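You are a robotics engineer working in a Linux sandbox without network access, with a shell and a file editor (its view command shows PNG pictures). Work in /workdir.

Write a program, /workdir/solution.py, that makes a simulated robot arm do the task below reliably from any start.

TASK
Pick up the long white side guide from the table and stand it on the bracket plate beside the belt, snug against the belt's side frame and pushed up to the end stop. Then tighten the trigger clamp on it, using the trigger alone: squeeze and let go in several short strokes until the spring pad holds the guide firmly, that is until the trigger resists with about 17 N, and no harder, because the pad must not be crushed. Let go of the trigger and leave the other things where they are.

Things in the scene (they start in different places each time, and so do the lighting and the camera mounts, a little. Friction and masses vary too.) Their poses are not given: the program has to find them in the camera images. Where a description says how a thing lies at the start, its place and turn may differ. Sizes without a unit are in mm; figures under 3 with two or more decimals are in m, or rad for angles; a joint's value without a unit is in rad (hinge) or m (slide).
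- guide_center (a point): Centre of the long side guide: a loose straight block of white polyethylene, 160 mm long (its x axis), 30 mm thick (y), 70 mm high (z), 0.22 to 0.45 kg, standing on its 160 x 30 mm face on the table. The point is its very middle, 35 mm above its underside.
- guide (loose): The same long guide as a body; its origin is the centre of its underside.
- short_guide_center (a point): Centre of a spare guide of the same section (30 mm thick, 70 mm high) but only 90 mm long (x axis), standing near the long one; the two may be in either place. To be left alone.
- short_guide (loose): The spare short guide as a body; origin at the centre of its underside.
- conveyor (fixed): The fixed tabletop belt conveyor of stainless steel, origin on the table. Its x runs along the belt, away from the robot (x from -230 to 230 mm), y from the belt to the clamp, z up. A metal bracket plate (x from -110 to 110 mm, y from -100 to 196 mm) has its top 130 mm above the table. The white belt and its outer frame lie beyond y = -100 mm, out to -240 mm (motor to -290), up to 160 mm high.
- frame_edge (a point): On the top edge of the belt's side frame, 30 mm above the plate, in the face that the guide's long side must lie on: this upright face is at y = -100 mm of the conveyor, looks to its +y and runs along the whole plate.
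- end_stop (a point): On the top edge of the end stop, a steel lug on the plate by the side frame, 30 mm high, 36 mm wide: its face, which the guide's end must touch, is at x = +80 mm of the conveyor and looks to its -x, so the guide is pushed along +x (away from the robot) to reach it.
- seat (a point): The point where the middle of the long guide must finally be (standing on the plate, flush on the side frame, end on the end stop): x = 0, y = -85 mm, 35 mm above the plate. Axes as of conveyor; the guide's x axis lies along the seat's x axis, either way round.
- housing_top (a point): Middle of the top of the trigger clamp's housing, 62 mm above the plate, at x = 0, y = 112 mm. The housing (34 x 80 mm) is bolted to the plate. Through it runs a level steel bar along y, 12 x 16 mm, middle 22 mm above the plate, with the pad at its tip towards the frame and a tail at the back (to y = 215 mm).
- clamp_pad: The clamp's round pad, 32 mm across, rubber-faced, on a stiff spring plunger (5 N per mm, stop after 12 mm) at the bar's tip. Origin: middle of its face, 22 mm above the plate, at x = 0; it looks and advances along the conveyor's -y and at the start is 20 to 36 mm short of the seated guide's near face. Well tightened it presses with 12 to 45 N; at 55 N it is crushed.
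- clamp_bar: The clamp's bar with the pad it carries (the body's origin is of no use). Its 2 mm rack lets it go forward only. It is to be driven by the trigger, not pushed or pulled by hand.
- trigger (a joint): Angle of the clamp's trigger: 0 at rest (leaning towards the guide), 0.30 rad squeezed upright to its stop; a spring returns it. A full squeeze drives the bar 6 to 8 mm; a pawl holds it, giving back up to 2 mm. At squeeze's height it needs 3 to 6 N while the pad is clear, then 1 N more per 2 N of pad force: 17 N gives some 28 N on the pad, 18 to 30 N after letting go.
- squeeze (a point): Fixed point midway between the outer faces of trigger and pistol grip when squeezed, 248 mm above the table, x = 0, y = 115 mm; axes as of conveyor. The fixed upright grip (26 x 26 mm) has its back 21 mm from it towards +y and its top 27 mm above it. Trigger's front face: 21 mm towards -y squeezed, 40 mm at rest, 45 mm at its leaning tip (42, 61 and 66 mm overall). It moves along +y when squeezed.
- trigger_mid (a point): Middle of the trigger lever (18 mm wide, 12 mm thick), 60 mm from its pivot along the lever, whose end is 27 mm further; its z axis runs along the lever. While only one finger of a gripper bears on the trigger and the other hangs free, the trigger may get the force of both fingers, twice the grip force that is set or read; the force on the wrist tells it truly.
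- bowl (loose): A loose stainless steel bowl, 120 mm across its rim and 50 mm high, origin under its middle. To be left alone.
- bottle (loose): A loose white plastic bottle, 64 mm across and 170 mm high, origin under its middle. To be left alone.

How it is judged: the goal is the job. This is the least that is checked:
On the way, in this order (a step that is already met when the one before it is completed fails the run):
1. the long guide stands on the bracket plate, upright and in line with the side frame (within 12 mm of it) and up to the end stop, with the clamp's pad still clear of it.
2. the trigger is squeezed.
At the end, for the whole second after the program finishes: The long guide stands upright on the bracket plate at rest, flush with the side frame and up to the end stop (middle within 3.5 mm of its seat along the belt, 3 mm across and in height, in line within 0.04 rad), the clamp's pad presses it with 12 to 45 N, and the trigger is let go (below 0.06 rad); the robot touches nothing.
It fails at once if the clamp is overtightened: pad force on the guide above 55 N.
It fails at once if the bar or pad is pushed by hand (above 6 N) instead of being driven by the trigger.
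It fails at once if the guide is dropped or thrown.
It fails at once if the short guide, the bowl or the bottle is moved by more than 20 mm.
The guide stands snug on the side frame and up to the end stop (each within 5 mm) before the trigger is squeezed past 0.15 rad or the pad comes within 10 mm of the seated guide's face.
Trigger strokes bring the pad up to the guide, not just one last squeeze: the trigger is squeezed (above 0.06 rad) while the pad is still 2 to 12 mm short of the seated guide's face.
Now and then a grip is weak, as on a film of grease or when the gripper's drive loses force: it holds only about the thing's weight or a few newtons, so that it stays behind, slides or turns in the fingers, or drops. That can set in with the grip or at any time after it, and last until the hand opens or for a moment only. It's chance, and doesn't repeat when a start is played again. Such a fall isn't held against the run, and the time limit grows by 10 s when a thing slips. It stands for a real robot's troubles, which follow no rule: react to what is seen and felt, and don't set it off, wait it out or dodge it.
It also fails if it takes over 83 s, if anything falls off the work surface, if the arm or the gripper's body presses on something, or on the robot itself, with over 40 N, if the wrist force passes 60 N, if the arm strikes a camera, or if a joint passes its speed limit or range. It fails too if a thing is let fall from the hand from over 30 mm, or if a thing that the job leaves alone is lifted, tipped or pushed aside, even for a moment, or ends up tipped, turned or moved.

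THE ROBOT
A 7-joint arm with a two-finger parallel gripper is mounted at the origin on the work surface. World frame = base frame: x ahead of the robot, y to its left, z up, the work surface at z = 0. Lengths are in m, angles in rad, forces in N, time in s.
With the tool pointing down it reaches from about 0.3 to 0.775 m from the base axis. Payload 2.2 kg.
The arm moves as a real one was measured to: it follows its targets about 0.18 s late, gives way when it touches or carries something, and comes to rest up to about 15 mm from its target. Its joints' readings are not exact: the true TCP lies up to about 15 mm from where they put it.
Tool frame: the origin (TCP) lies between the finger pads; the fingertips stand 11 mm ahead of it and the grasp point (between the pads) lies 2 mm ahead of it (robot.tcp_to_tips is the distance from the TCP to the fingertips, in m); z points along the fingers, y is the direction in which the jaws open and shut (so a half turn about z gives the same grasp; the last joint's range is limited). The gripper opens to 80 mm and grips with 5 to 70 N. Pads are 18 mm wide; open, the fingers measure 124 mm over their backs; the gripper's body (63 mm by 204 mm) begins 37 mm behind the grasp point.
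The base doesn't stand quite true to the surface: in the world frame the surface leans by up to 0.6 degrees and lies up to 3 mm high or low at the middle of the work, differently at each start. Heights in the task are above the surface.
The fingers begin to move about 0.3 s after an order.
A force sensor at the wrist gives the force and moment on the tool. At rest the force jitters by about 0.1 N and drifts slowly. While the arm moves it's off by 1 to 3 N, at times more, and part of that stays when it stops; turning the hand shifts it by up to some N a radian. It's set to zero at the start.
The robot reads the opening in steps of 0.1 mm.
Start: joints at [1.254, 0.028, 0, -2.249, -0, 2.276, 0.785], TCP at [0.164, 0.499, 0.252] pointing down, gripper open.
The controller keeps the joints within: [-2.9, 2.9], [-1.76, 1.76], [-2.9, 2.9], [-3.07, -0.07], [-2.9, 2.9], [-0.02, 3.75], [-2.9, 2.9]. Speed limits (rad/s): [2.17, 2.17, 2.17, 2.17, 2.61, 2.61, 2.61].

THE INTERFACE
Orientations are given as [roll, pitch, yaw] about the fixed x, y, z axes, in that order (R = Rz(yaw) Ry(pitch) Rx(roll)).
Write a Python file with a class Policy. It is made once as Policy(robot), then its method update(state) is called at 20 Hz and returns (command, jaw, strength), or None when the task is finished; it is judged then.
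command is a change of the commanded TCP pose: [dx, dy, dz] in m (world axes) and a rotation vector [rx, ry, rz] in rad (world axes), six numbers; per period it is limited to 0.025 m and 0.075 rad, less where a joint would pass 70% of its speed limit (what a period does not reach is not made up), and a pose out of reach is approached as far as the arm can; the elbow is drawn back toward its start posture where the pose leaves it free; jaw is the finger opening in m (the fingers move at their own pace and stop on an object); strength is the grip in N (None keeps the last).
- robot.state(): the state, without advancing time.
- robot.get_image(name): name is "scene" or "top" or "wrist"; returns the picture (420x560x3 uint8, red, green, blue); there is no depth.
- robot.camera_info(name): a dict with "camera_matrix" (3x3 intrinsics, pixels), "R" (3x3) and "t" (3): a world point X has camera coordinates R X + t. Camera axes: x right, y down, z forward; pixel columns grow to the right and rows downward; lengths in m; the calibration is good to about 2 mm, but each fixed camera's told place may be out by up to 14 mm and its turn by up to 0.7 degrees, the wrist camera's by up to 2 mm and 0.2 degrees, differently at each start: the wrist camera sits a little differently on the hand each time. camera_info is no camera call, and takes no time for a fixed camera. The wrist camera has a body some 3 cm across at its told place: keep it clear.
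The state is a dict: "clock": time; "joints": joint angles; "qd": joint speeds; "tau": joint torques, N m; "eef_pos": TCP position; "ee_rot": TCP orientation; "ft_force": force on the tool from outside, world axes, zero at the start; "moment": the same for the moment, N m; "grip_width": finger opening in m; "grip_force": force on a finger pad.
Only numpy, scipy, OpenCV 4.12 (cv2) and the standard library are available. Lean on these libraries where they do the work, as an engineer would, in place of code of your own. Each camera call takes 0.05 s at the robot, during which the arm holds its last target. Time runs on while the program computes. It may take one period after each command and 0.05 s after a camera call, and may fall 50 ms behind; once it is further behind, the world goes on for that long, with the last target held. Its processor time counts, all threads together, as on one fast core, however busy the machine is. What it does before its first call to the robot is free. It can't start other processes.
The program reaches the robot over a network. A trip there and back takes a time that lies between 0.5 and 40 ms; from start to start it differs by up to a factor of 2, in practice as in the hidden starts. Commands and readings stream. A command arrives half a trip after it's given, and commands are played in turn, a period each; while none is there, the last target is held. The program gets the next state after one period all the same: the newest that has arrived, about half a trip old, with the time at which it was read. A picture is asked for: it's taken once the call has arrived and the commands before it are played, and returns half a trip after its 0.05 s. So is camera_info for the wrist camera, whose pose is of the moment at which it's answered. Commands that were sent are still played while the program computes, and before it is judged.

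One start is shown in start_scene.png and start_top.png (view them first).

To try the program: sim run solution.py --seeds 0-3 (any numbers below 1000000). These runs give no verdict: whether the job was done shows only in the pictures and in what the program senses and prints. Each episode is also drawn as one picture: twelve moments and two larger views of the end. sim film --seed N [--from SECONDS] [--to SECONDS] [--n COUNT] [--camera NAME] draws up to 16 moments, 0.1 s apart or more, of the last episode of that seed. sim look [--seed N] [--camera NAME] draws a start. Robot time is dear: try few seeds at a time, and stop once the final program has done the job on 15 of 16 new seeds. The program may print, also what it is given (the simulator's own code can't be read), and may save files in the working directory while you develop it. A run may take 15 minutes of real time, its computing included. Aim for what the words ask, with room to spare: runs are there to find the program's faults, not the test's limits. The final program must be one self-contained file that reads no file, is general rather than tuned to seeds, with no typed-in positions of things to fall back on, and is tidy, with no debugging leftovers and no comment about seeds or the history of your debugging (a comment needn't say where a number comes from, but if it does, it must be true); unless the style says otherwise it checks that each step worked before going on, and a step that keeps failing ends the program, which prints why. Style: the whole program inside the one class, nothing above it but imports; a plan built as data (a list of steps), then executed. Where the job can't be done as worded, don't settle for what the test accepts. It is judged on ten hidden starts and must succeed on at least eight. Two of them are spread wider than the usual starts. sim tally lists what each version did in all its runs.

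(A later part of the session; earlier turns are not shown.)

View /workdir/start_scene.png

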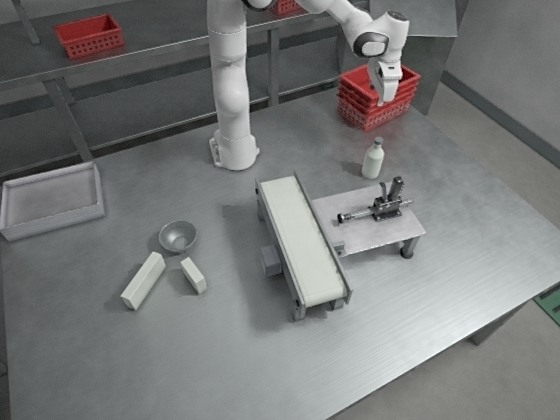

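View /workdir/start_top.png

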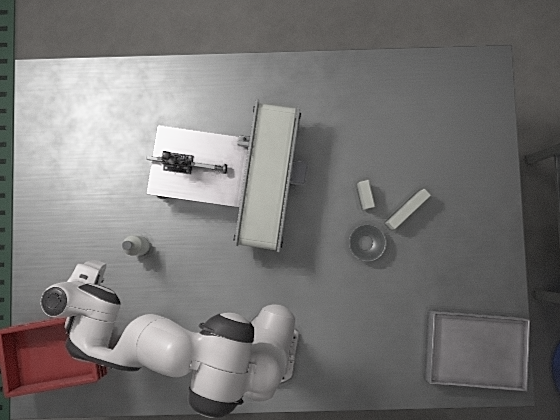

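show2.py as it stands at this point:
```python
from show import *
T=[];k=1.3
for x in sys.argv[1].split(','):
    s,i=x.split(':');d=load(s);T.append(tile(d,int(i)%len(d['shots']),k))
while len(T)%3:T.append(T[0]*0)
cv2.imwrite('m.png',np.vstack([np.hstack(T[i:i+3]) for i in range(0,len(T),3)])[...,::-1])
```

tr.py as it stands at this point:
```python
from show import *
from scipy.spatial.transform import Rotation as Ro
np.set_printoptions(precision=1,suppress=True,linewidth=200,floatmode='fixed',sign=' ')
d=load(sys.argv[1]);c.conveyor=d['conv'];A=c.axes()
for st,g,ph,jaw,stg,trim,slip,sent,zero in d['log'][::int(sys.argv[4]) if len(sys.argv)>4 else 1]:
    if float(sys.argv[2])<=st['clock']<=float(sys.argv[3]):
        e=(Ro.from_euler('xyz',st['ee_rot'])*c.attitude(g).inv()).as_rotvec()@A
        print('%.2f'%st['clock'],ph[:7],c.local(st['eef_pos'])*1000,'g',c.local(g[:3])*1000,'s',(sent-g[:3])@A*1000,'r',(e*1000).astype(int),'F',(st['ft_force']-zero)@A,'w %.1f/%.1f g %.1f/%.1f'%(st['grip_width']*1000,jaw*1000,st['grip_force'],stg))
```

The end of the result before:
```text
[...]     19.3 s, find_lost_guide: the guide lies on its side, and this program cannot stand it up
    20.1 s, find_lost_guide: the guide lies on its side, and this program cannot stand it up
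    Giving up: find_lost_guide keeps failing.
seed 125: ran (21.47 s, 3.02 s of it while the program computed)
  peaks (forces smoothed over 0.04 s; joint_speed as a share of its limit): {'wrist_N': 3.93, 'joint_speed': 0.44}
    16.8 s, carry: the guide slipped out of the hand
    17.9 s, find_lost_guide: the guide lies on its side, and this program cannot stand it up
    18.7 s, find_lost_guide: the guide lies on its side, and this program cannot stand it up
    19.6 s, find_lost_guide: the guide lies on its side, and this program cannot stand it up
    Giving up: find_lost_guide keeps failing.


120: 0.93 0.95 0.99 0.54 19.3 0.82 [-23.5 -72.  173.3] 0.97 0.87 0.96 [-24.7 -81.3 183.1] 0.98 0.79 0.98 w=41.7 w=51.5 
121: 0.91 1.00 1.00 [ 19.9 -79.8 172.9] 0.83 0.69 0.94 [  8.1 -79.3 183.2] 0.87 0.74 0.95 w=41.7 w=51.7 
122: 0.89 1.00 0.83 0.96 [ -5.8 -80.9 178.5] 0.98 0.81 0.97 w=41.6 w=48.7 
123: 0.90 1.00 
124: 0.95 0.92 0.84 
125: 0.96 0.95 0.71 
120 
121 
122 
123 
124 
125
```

```bash
cd /workdir; grep -E "^seed .*ran|drop" last.txt; sed -n '/^seed 120: /,/^seed 122: /p' last.txt | grep -v -E "squeeze|withdraw|tighten|straddle" | cut -c1-175; python3 show2.py 120:4,120:7,120:11,121:4,121:7,122:4,123:4,124:4,125:4
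```

View /workdir/m.png

```text
seed 120: ran (72.11 s, 2.71 s of it while the program computed)
        drop planned 2.5
        15.6 s, injected drop at [ -21. -307.  255.]
seed 121: ran (74.43 s, 2.27 s of it while the program computed)
        drop planned 3.2
        15.4 s, injected drop at [-21. -72. 246.]
seed 122: ran (58.17 s, 2.3 s of it while the program computed)
        drop planned 2.5
        16.1 s, injected drop at [ -28. -315.  255.]
seed 123: ran (20.58 s, 2.71 s of it while the program computed)
        drop planned 2.0
        14.8 s, injected drop at [  15. -303.  256.]
seed 124: ran (22.06 s, 2.51 s of it while the program computed)
        drop planned 2.5
        16.4 s, injected drop at [ -51. -297.  256.]
seed 125: ran (21.47 s, 3.02 s of it while the program computed)
        drop planned 2.5
        16.2 s, injected drop at [ -10. -297.  256.]
seed 120: ran (72.11 s, 2.71 s of it while the program computed)
  peaks (forces smoothed over 0.04 s; joint_speed as a share of its limit): {'wrist_N': 10.3, 'joint_speed': 0.31}
  printed:
    data/run_1799226344438207.pkl
        fit 0.93 0.4832 0.1895 0.0033 0.1006 -0.0055 -0.0147
        0.0-  4.0 measure_conveyor r=None loc=[ 15.9  31.3 410.4] err=[-2.2  2.6 -1.3] F=[-0.1  0.2 -0.2] w=80.1 g=0.0
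        fit 0.95 0.4948 -0.4204 0.0052 2.5927 0.0006 -0.0010
        fit 0.99 0.5295 -0.3185 0.0051 3.0804 0.0034 0.0154
        4.0-  7.7 measure_guide r=None loc=[ -29.8 -599.7  226.3] err=[ 3.6  5.4 -0.9] F=[ 0.1 -0.1  0.2] w=80.1 g=0.0
        7.7- 13.1 grasp r=None loc=[ -49.3 -607.1   52. ] err=[-0.6  1.2 -1.3] F=[-0.2  1.3  0.5] w=29.7 g=59.7
        drop planned 2.5
        15.6 s, injected drop at [ -21. -307.  255.]
       13.1- 16.2 carry r=the guide slipped out of the hand loc=[ -18.2 -148.4  261.7] err=[ 7.5 -8.7  0.1] F=[-0.5 -0.1 -0.9] w=23.2 g=0.0
    16.2 s, carry: the guide slipped out of the hand
       16.2- 17.8 find_lost_guide r=None loc=[  23.9 -146.4  396.2] err=[-0.2  2.8 -2.7] F=[ 0.3 -0.5 -0.8] w=80.1 g=0.0
        fit 0.54 0.4980 0.1042 0.1333 0.1033 -0.0050 -0.0149
       17.8- 19.3 measure_guide r=only 54% of the guide's edges fit loc=[ 15.  -88.4 362.6] err=[1.5 3.2 3.2] F=[ 0.5 -0.3 -1.3] w=80.1 g=0.0
    19.3 s, measure_guide: only 54% of the guide's edges fit
       19.3- 20.6 find_lost_guide r=None loc=[ 51.3 -88.3 397.2] err=[ 0.3  3.4 -1.6] F=[-0.  -1.  -0.6] w=80.1 g=0.0
        fit 0.82 0.4676 0.0162 0.1373 -0.0498 -0.0001 -0.0014
       20.6- 22.8 measure_guide r=None loc=[ -17.2 -175.9  372.7] err=[ 4.1  1.3 -0.6] F=[ 0.2 -0.7 -0.6] w=80.1 g=0.0
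       22.8- 27.1 grasp r=None loc=[ -29.3 -172.4  186.4] err=[ 1.1 -0.4 -1.1] F=[-0.1 -0.1  0.5] w=29.6 g=59.9
       27.1- 30.1 carry r=None loc=[-20.5 -71.2 235.3] err=[ 1.6  1.2 -0.7] F=[-0.4  0.3 -3.6] w=29.6 g=59.9
       31.6- 32.6 press r=False loc=[-23.5 -72.  173.3] err=[-0.3 -0.1  3. ] F=[0.6 0.  0.4] w=29.6 g=59.9
       30.1- 34.2 seat r=the guide did not come to rest on the plate loc=[-14.5 -70.  215.4] err=[ 7.8  2.9 -7.9] F=[ 0.5 -0.6  2.1] w=50.0 g=0.0
    34.2 s, seat: the guide did not come to rest on the plate
        fit 0.97 0.4829 0.1890 0.0021 0.1004 -0.0077 -0.0130
        fit 0.87 0.4691 0.1106 0.1327 0.0854 -0.0077 -0.0131
       34.2- 36.5 inspect_seat r=the guide is -19.8 mm along, 7.3 mm across and -0.015 rad from its seat loc=[ 29.2  42.2 416.8] err=[ 1.8 -2.2  0.5] F=[ 0.1 -0.7  3.2] w=80.1
    36.5 s, inspect_seat: the guide is -19.8 mm along, 7.3 mm across and -0.015 rad from its seat
        fit 0.96 0.4664 0.1119 0.1326 0.0992 -0.0074 -0.0131
       36.5- 37.9 measure_guide r=None loc=[ -6.6 -80.8 362.5] err=[ 7.3 -0.5  2.4] F=[ 0.3 -0.2  3.2] w=80.1 g=0.0
       37.9- 42.0 grasp r=None loc=[-43.6 -75.9 183.1] err=[ 0.1  0.6 -1.3] F=[-0.2  0.2  0.8] w=29.7 g=59.7
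       42.0- 43.1 carry r=None loc=[-44.3 -71.6 190.7] err=[ 0.6  0.5 -1.3] F=[ 0.5  0.3 -4.1] w=29.7 g=59.7
       43.4- 44.5 press r=True loc=[-45.8 -72.3 183.2] err=[-0.8 -0.4  9.8] F=[-0.9 -0.4  4.4] w=29.7 g=59.7
       44.5- 46.0 press r=True loc=[-43.7 -80.9 183.2] err=[ 0.1 12.6  9.4] F=[-1.3  6.   5. ] w=29.6 g=59.6
       46.0- 47.9 press r=True loc=[-24.7 -81.3 183.1] err=[-16.1   6.6   7.4] F=[-7.8  4.2  5.8] w=29.6 g=59.6
       43.1- 49.4 seat r=None loc=[-18.8 -80.8 220.2] err=[  5.3   1.4 -12.9] F=[-0.2 -0.2  3.3] w=50.0 g=0.0
        fit 0.98 0.4837 0.1887 0.0020 0.1009 -0.0086 -0.0139
        fit 0.79 0.4890 0.1028 0.1326 0.0948 -0.0086 -0.0139
    Seated: the guide is -1.6 mm along, -2.1 mm across and -0.006 rad from its seat.
       49.4- 51.6 inspect_seat r=None loc=[ 27.4  43.8 416.4] err=[-0.1 -1.2  1.2] F=[-0.4 -0.1  3.2] w=80.1 g=0.0
        fit 0.98 0.4833 0.1936 0.0037 0.1054 -0.0040 -0.0128
    Tight: the trigger stands against 17.5 N on stroke 6.
    Done at 70.7 s.
seed 121: ran (74.43 s, 2.27 s of it while the program computed)
  peaks (forces smoothed over 0.04 s; joint_speed as a share of its limit): {'wrist_N': 10.65, 'joint_speed': 0.41}
  printed:
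    data/run_1799226344480001.pkl
        fit 0.91 0.5084 0.1367 0.0103 0.0574 0.0011 -0.0184
        0.0-  4.1 measure_conveyor r=None loc=[  5.8  41.7 403.6] err=[-1.8  2.7 -1.1] F=[-0.2  0.1 -0.1] w=80.1 g=0.0
        fit 1.00 0.5668 -0.3254 0.0090 0.4425 -0.0010 -0.0005
        4.1-  7.4 measure_guide r=None loc=[  50.9 -455.3  229.1] err=[ 4.4  6.  -0.5] F=[-0.3 -0.   0.1] w=80.1 g=0.0
        7.4- 12.2 grasp r=None loc=[  31.9 -463.7   51.5] err=[-0.9  0.9 -1.1] F=[-0.6  0.5 -0.5] w=29.7 g=59.7
        drop planned 3.2
        15.4 s, injected drop at [-21. -72. 246.]
       12.2- 16.7 carry r=the guide slipped out of the hand loc=[-20.2 -72.3 238.8] err=[ 1.8 -0.3  2.8] F=[ 0.5 -0.7  0.2] w=0.4 g=0.0
    16.7 s, carry: the guide slipped out of the hand
       16.7- 17.9 find_lost_guide r=None loc=[ 19.4 -75.9 406.4] err=[-3.3 -4.   6.6] F=[1.1 0.1 0.8] w=79.3 g=0.0
        fit 1.00 0.4810 0.0522 0.1325 0.0838 0.0008 -0.0184
       17.9- 19.7 measure_guide r=None loc=[-16.3 -82.8 353.5] err=[3.4 1.3 1.1] F=[ 0.3 -0.6  0.4] w=80.1 g=0.0
       19.7- 24.0 grasp r=None loc=[-27.6 -79.  176.2] err=[ 1.1  3.7 -0.6] F=[0.4 1.9 0.2] w=29.7 g=59.8
       24.0- 25.0 carry r=None loc=[-21.3 -73.1 191.6] err=[ 1.6 -1.  -0.4] F=[ 0.1 -2.7 -2. ] w=29.9 g=21.9
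       25.2- 27.1 press r=True loc=[-24.5 -72.3 185.4] err=[-1.5 -0.3  7.7] F=[-0.  -0.2  4.1] w=29.9 g=21.9
       27.1- 28.3 press r=True loc=[-23.6 -79.4 184.6] err=[-1.2 10.1  7.6] F=[-1.   5.9  3.7] w=29.9 g=21.9
       28.3- 31.0 press r=False loc=[ 19.9 -79.8 172.9] err=[-10.3   6.7   5.5] F=[-1.7  4.2  2.7] w=29.9 g=21.9
       25.0- 32.6 seat r=the guide did not come to rest on the end stop loc=[ 24.9 -79.5 216.2] err=[ 4.3  0.4 -6.6] F=[0.6 0.7 1.9] w=50.0 g=0.0
    32.6 s, seat: the guide did not come to rest on the end stop
        fit 0.83 0.5089 0.1356 0.0094 0.0579 -0.0017 -0.0189
        fit 0.69 0.4917 0.0503 0.1394 0.0544 -0.0019 -0.0189
       32.6- 34.8 inspect_seat r=the guide is -19.6 mm along, 0.6 mm across and -0.004 rad from its seat loc=[ 27.4  43.  415.4] err=[-0.3 -2.  -0.6] F=[-0.3  0.6  2.1] w=80.1
    34.8 s, inspect_seat: the guide is -19.6 mm along, 0.6 mm across and -0.004 rad from its seat
        fit 0.94 0.4879 0.0507 0.1392 0.0523 -0.0016 -0.0189
       34.8- 36.6 measure_guide r=None loc=[ -8.4 -82.4 360.6] err=[3.7 2.7 0.5] F=[0.1 0.6 2.3] w=80.1 g=0.0
       36.6- 41.1 grasp r=None loc=[-30.4 -78.7 184.3] err=[2.7 5.3 0. ] F=[-0.5  2.7  0.3] w=29.6 g=59.9
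       41.1- 42.6 carry r=None loc=[-34.7 -72.1 189.1] err=[-0.8 -0.1 -2.9] F=[ 0.7 -3.  -4.1] w=29.6 g=60.0
       42.8- 44.3 press r=True loc=[-34.6 -72.3 184.5] err=[-0.6 -0.4 14.1] F=[-1.4  0.1  4.3] w=29.6 g=60.0
       44.3- 45.6 press r=True loc=[-34.  -78.4 184.4] err=[-0.8 13.1 12.1] F=[-0.6  5.9  4.3] w=29.6 g=60.0
       45.6- 48.6 press r=False loc=[  8.1 -79.3 183.2] err=[-11.9   7.6   8.3] F=[-4.8  4.3  3.9] w=29.6 g=60.0
       42.6- 50.2 seat r=the guide did not come to rest on the end stop loc=[ 15.3 -80.1 228.5] err=[ 6.4 -0.4 -4.6] F=[0.  0.4 3.7] w=50.0 g=0.0
    50.2 s, seat: the guide did not come to rest on the end stop
        fit 0.87 0.5088 0.1352 0.0094 0.0577 -0.0025 -0.0181
        fit 0.74 0.5101 0.0506 0.1394 0.0580 -0.0028 -0.0181
    Seated: the guide is -1.2 mm along, 0.1 mm across and 0.000 rad from its seat.
       50.2- 52.3 inspect_seat r=None loc=[ 28.4  43.7 415.7] err=[ 0.6 -1.3  0.6] F=[-0.3  0.2  4.1] w=80.1 g=0.0
        fit 0.95 0.5080 0.1397 0.0095 0.0661 -0.0009 -0.0161
    Tight: the trigger stands against 17.6 N on stroke 6.
    Done at 73.0 s.
seed 122: ran (58.17 s, 2.3 s of it while the program computed)
```

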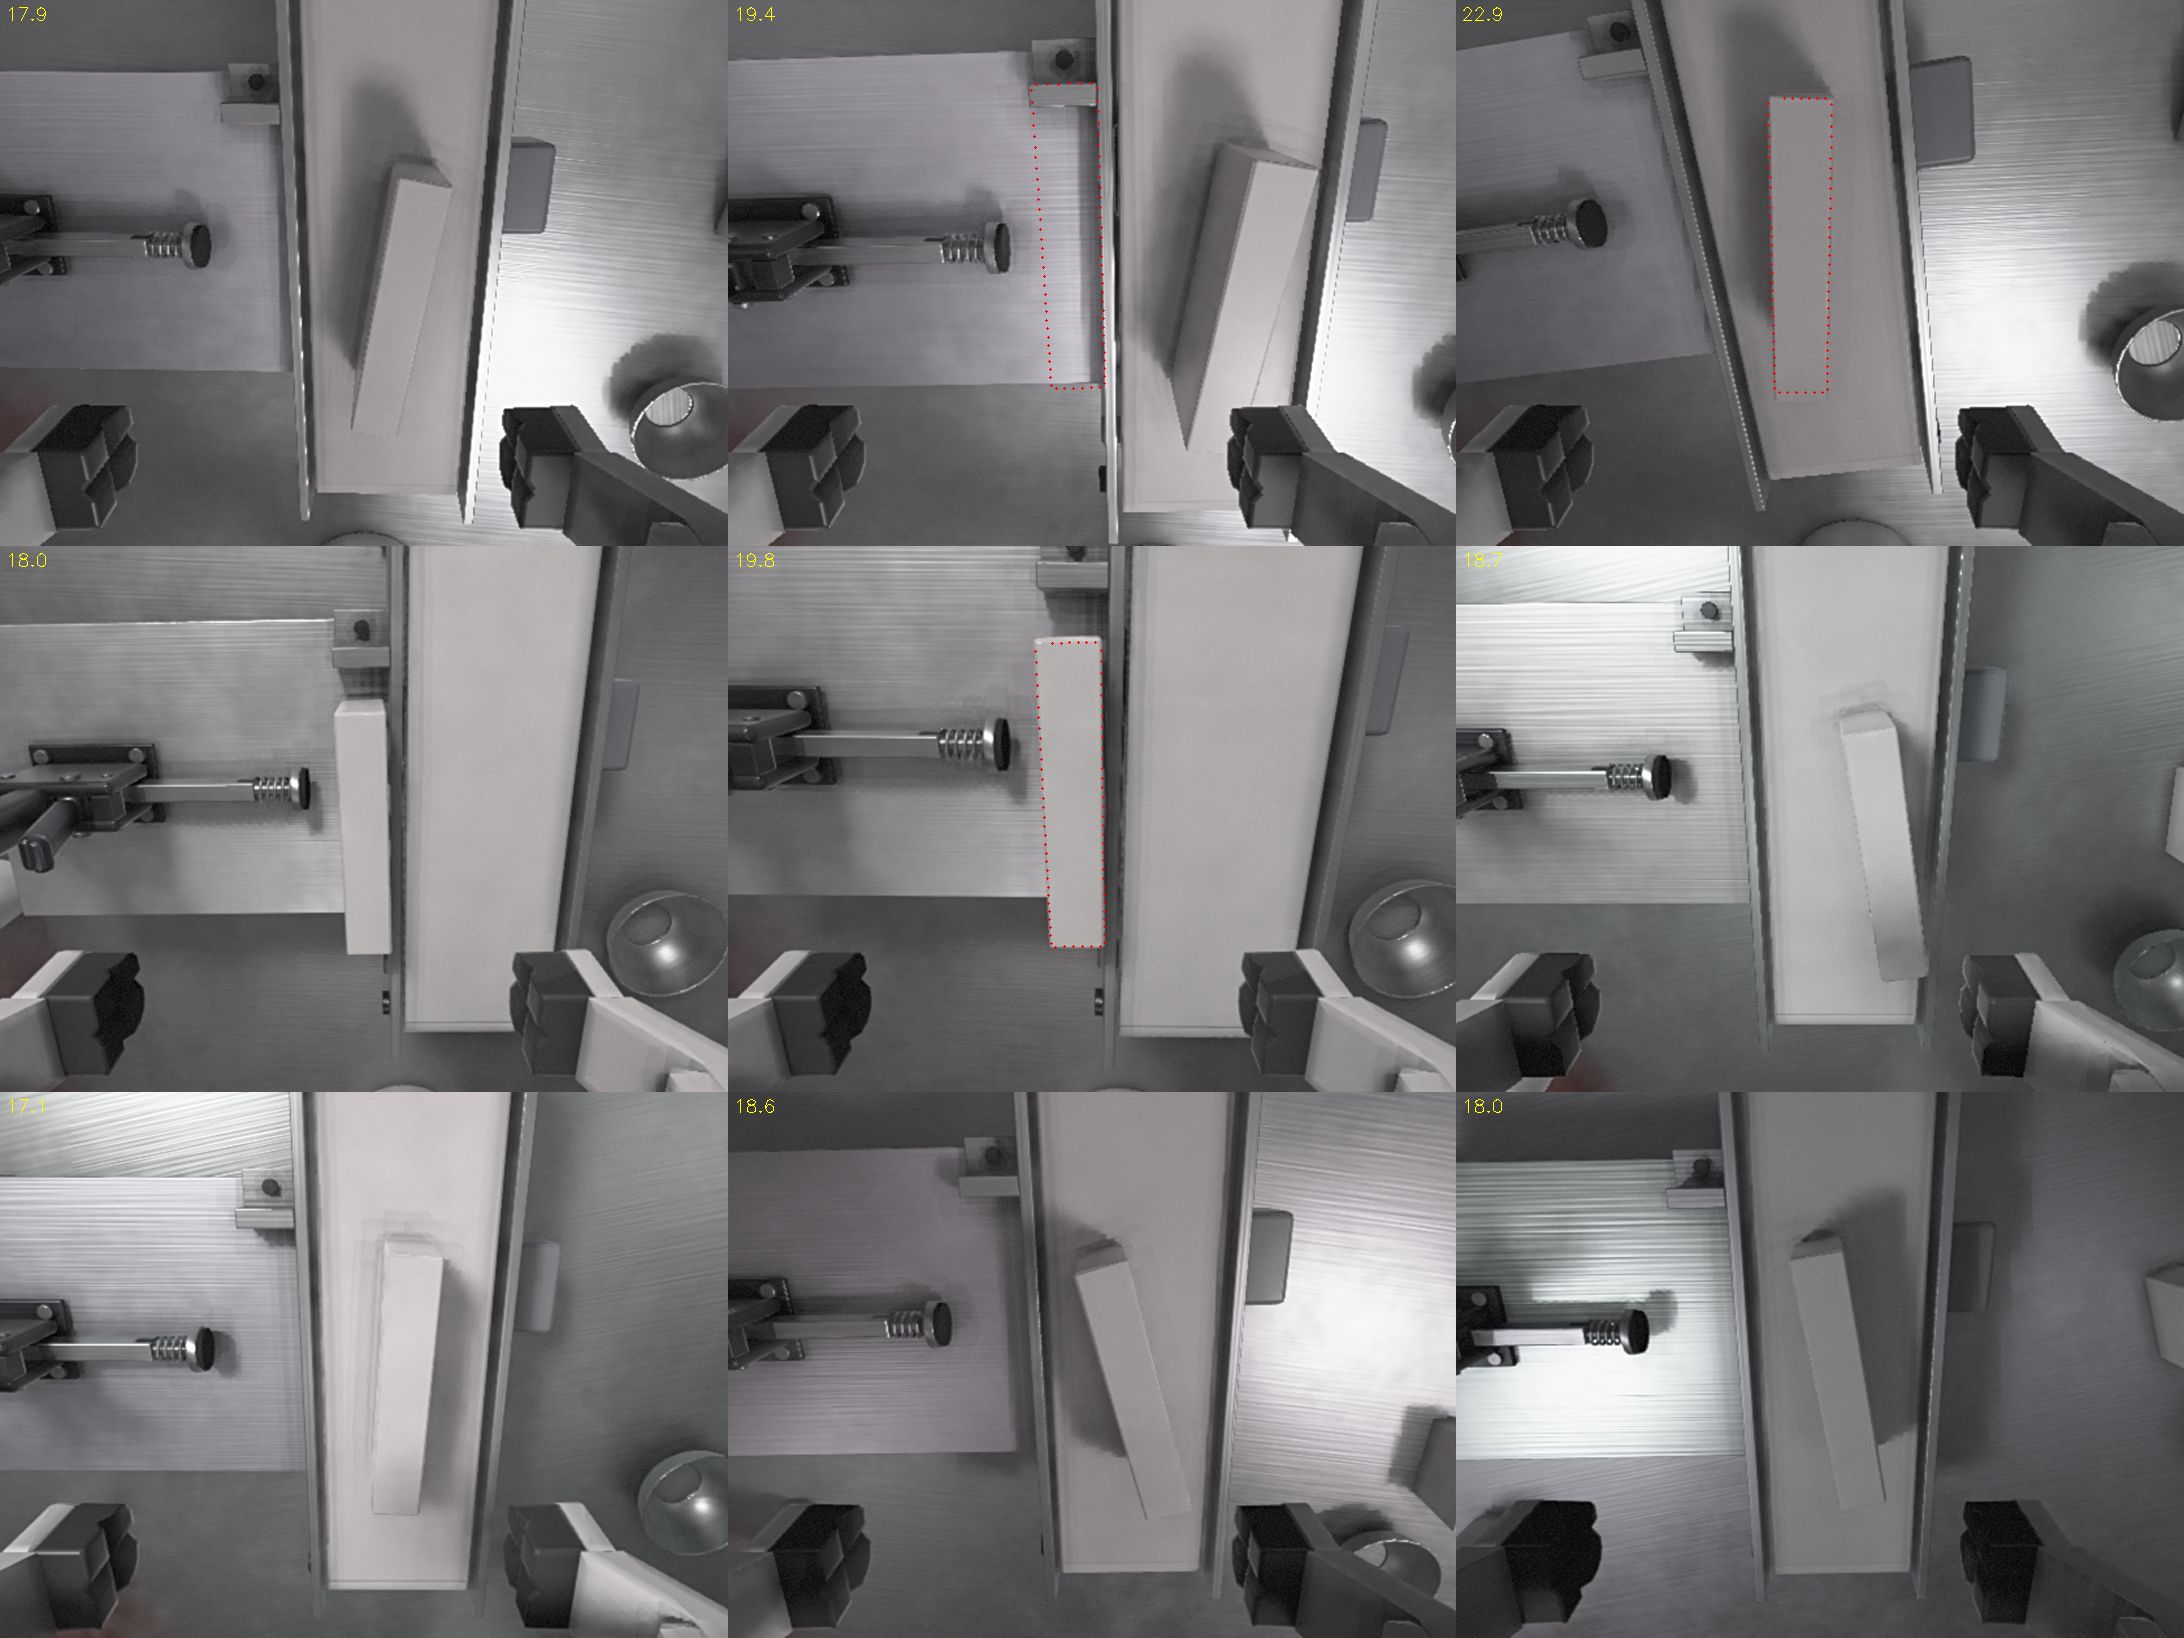

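```bash
cd /workdir; sed -n '/^seed 122: /,/^seed 123: /p' last.txt | grep -E "fit|press|grasp" | cut -c1-150; python3 tr.py 121 45.5 48.7 4 | cut -c1-200; python3 show2.py 121:8,121:9,122:7,60:3,73:6,73:5
```

View /workdir/m.png

```text
        fit 0.89 0.6406 0.1800 0.0083 -0.1667 -0.0039 -0.0256
        fit 1.00 0.4820 -0.4079 0.0087 0.4329 -0.0014 0.0038
        fit 0.83 0.4651 -0.3156 0.0086 3.0846 0.0068 0.0251
        8.3- 13.6 grasp r=None loc=[ -57.9 -605.1   53. ] err=[-0.5  1.  -0.5] F=[-0.8  0.5  0.9] w=29.7 g=59.5
        fit 0.96 0.5614 -0.0019 0.1474 0.0035 -0.0008 -0.0010
       20.8- 24.9 grasp r=None loc=[ -43.1 -192.2  194. ] err=[0.1 1.1 0.4] F=[-1.  -0.1  2.1] w=29.6 g=59.9
       29.4- 30.7 press r=True loc=[-23.1 -72.  178.2] err=[ 0. -0.  6.] F=[-1.  -0.4  4.2] w=29.6 g=59.9
       30.7- 32.2 press r=True loc=[-19.4 -81.1 178.1] err=[ 6.2 14.1  7.1] F=[1.4 5.9 3.9] w=29.6 g=59.9
       32.2- 34.1 press r=True loc=[ -5.8 -80.9 178.5] err=[-17.4  11.4   7.1] F=[-7.7  3.4  5.1] w=29.6 g=59.9
        fit 0.98 0.6413 0.1794 0.0065 -0.1712 -0.0054 -0.0260
        fit 0.81 0.6225 0.0974 0.1367 -0.1785 -0.0057 -0.0260
        fit 0.97 0.6399 0.1819 0.0077 -0.1638 -0.0041 -0.0212
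45.68 press [-34.6 -82.2 184.3] g [-31.8 -94.2 172.2] s [ 4.6 -2.1 11.3] r [-1 -4  3] F [-0.6  6.3  4.3] w 29.6/0.0 g 60.0/60.0
45.88 press [-34.4 -82.2 184.2] g [-27.8 -92.7 172.7] s [  4.5   1.1  11.3] r [-2  1  3] F [-2.6  5.3  4.9] w 29.6/0.0 g 60.0/60.0
46.08 press [-32.2 -82.1 184.2] g [-23.8 -92.5 173.2] s [  4.5   1.0  11.3] r [-2  4  3] F [-1.9  1.8  4.7] w 29.6/0.0 g 60.0/60.0
46.28 press [-27.9 -82.3 184.2] g [-19.8 -93.7 173.6] s [ 4.6 -2.4 11.2] r [-2  4  2] F [-1.9  3.7  4.0] w 29.6/0.0 g 60.0/60.0
46.48 press [-24.2 -82.5 184.2] g [-15.8 -93.7 173.7] s [ 4.7 -2.8 11.2] r [-2  4  1] F [-2.0  5.5  4.1] w 29.6/0.0 g 60.0/60.0
46.68 press [-20.4 -82.6 184.2] g [-11.8 -92.9 173.9] s [ 4.6 -1.2 11.2] r [-2  4  1] F [-2.6  4.9  4.6] w 29.6/0.0 g 60.0/60.0
46.88 press [-16.4 -82.6 184.2] g [ -7.8 -92.8 174.3] s [ 4.6 -1.5 11.2] r [-2  3  0] F [-2.6  3.9  4.5] w 29.6/0.0 g 60.0/60.0
47.08 press [-12.4 -82.7 184.1] g [ -3.8 -92.7 174.2] s [ 4.6 -1.9 11.2] r [-2  3  0] F [-2.4  4.1  3.7] w 29.6/0.0 g 60.0/60.0
47.28 press [-10.3 -82.9 184.0] g [  0.0 -92.7 174.4] s [ 4.6 -2.6 11.2] r [-2  7  0] F [-4.3  4.6  4.5] w 29.6/0.0 g 60.0/60.0
47.48 press [ -8.1 -82.9 183.9] g [  3.2 -92.3 174.7] s [ 4.6 -1.9 11.2] r [-2  8  0] F [-5.1  4.7  4.2] w 29.6/0.0 g 60.0/60.0
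47.68 press [ -5.3 -83.0 183.7] g [  6.1 -91.9 174.9] s [ 4.6 -1.5 11.1] r [-2  8  0] F [-4.5  4.3  4.7] w 29.6/0.0 g 60.0/60.0
47.88 press [ -2.5 -83.0 183.6] g [  9.0 -91.9 175.2] s [ 4.6 -2.0 11.1] r [-2  6  0] F [-5.3  3.6  3.7] w 29.6/0.0 g 60.0/60.0
48.08 press [  0.3 -83.1 183.4] g [ 11.9 -92.0 175.2] s [ 4.6 -2.3 11.1] r [-2  5  0] F [-4.8  4.6  3.9] w 29.6/0.0 g 60.0/60.0
48.28 press [  3.1 -83.2 183.4] g [ 14.9 -91.7 175.1] s [ 4.6 -2.0 11.1] r [-2  4  0] F [-4.6  4.1  3.6] w 29.6/0.0 g 60.0/60.0
48.48 press [  6.0 -83.3 183.3] g [ 18.1 -91.7 174.8] s [ 4.6 -2.1 11.1] r [-1  2  0] F [-4.6  4.5  4.1] w 29.6/0.0 g 60.0/60.0
48.68 let_go [  9.2 -83.3 183.2] g [  7.6 -83.3 183.2] s [ 1.7  0.2  9.9] r [-1  1  0] F [-4.3  3.6  3.7] w 29.6/0.0 g 60.0/60.0
```

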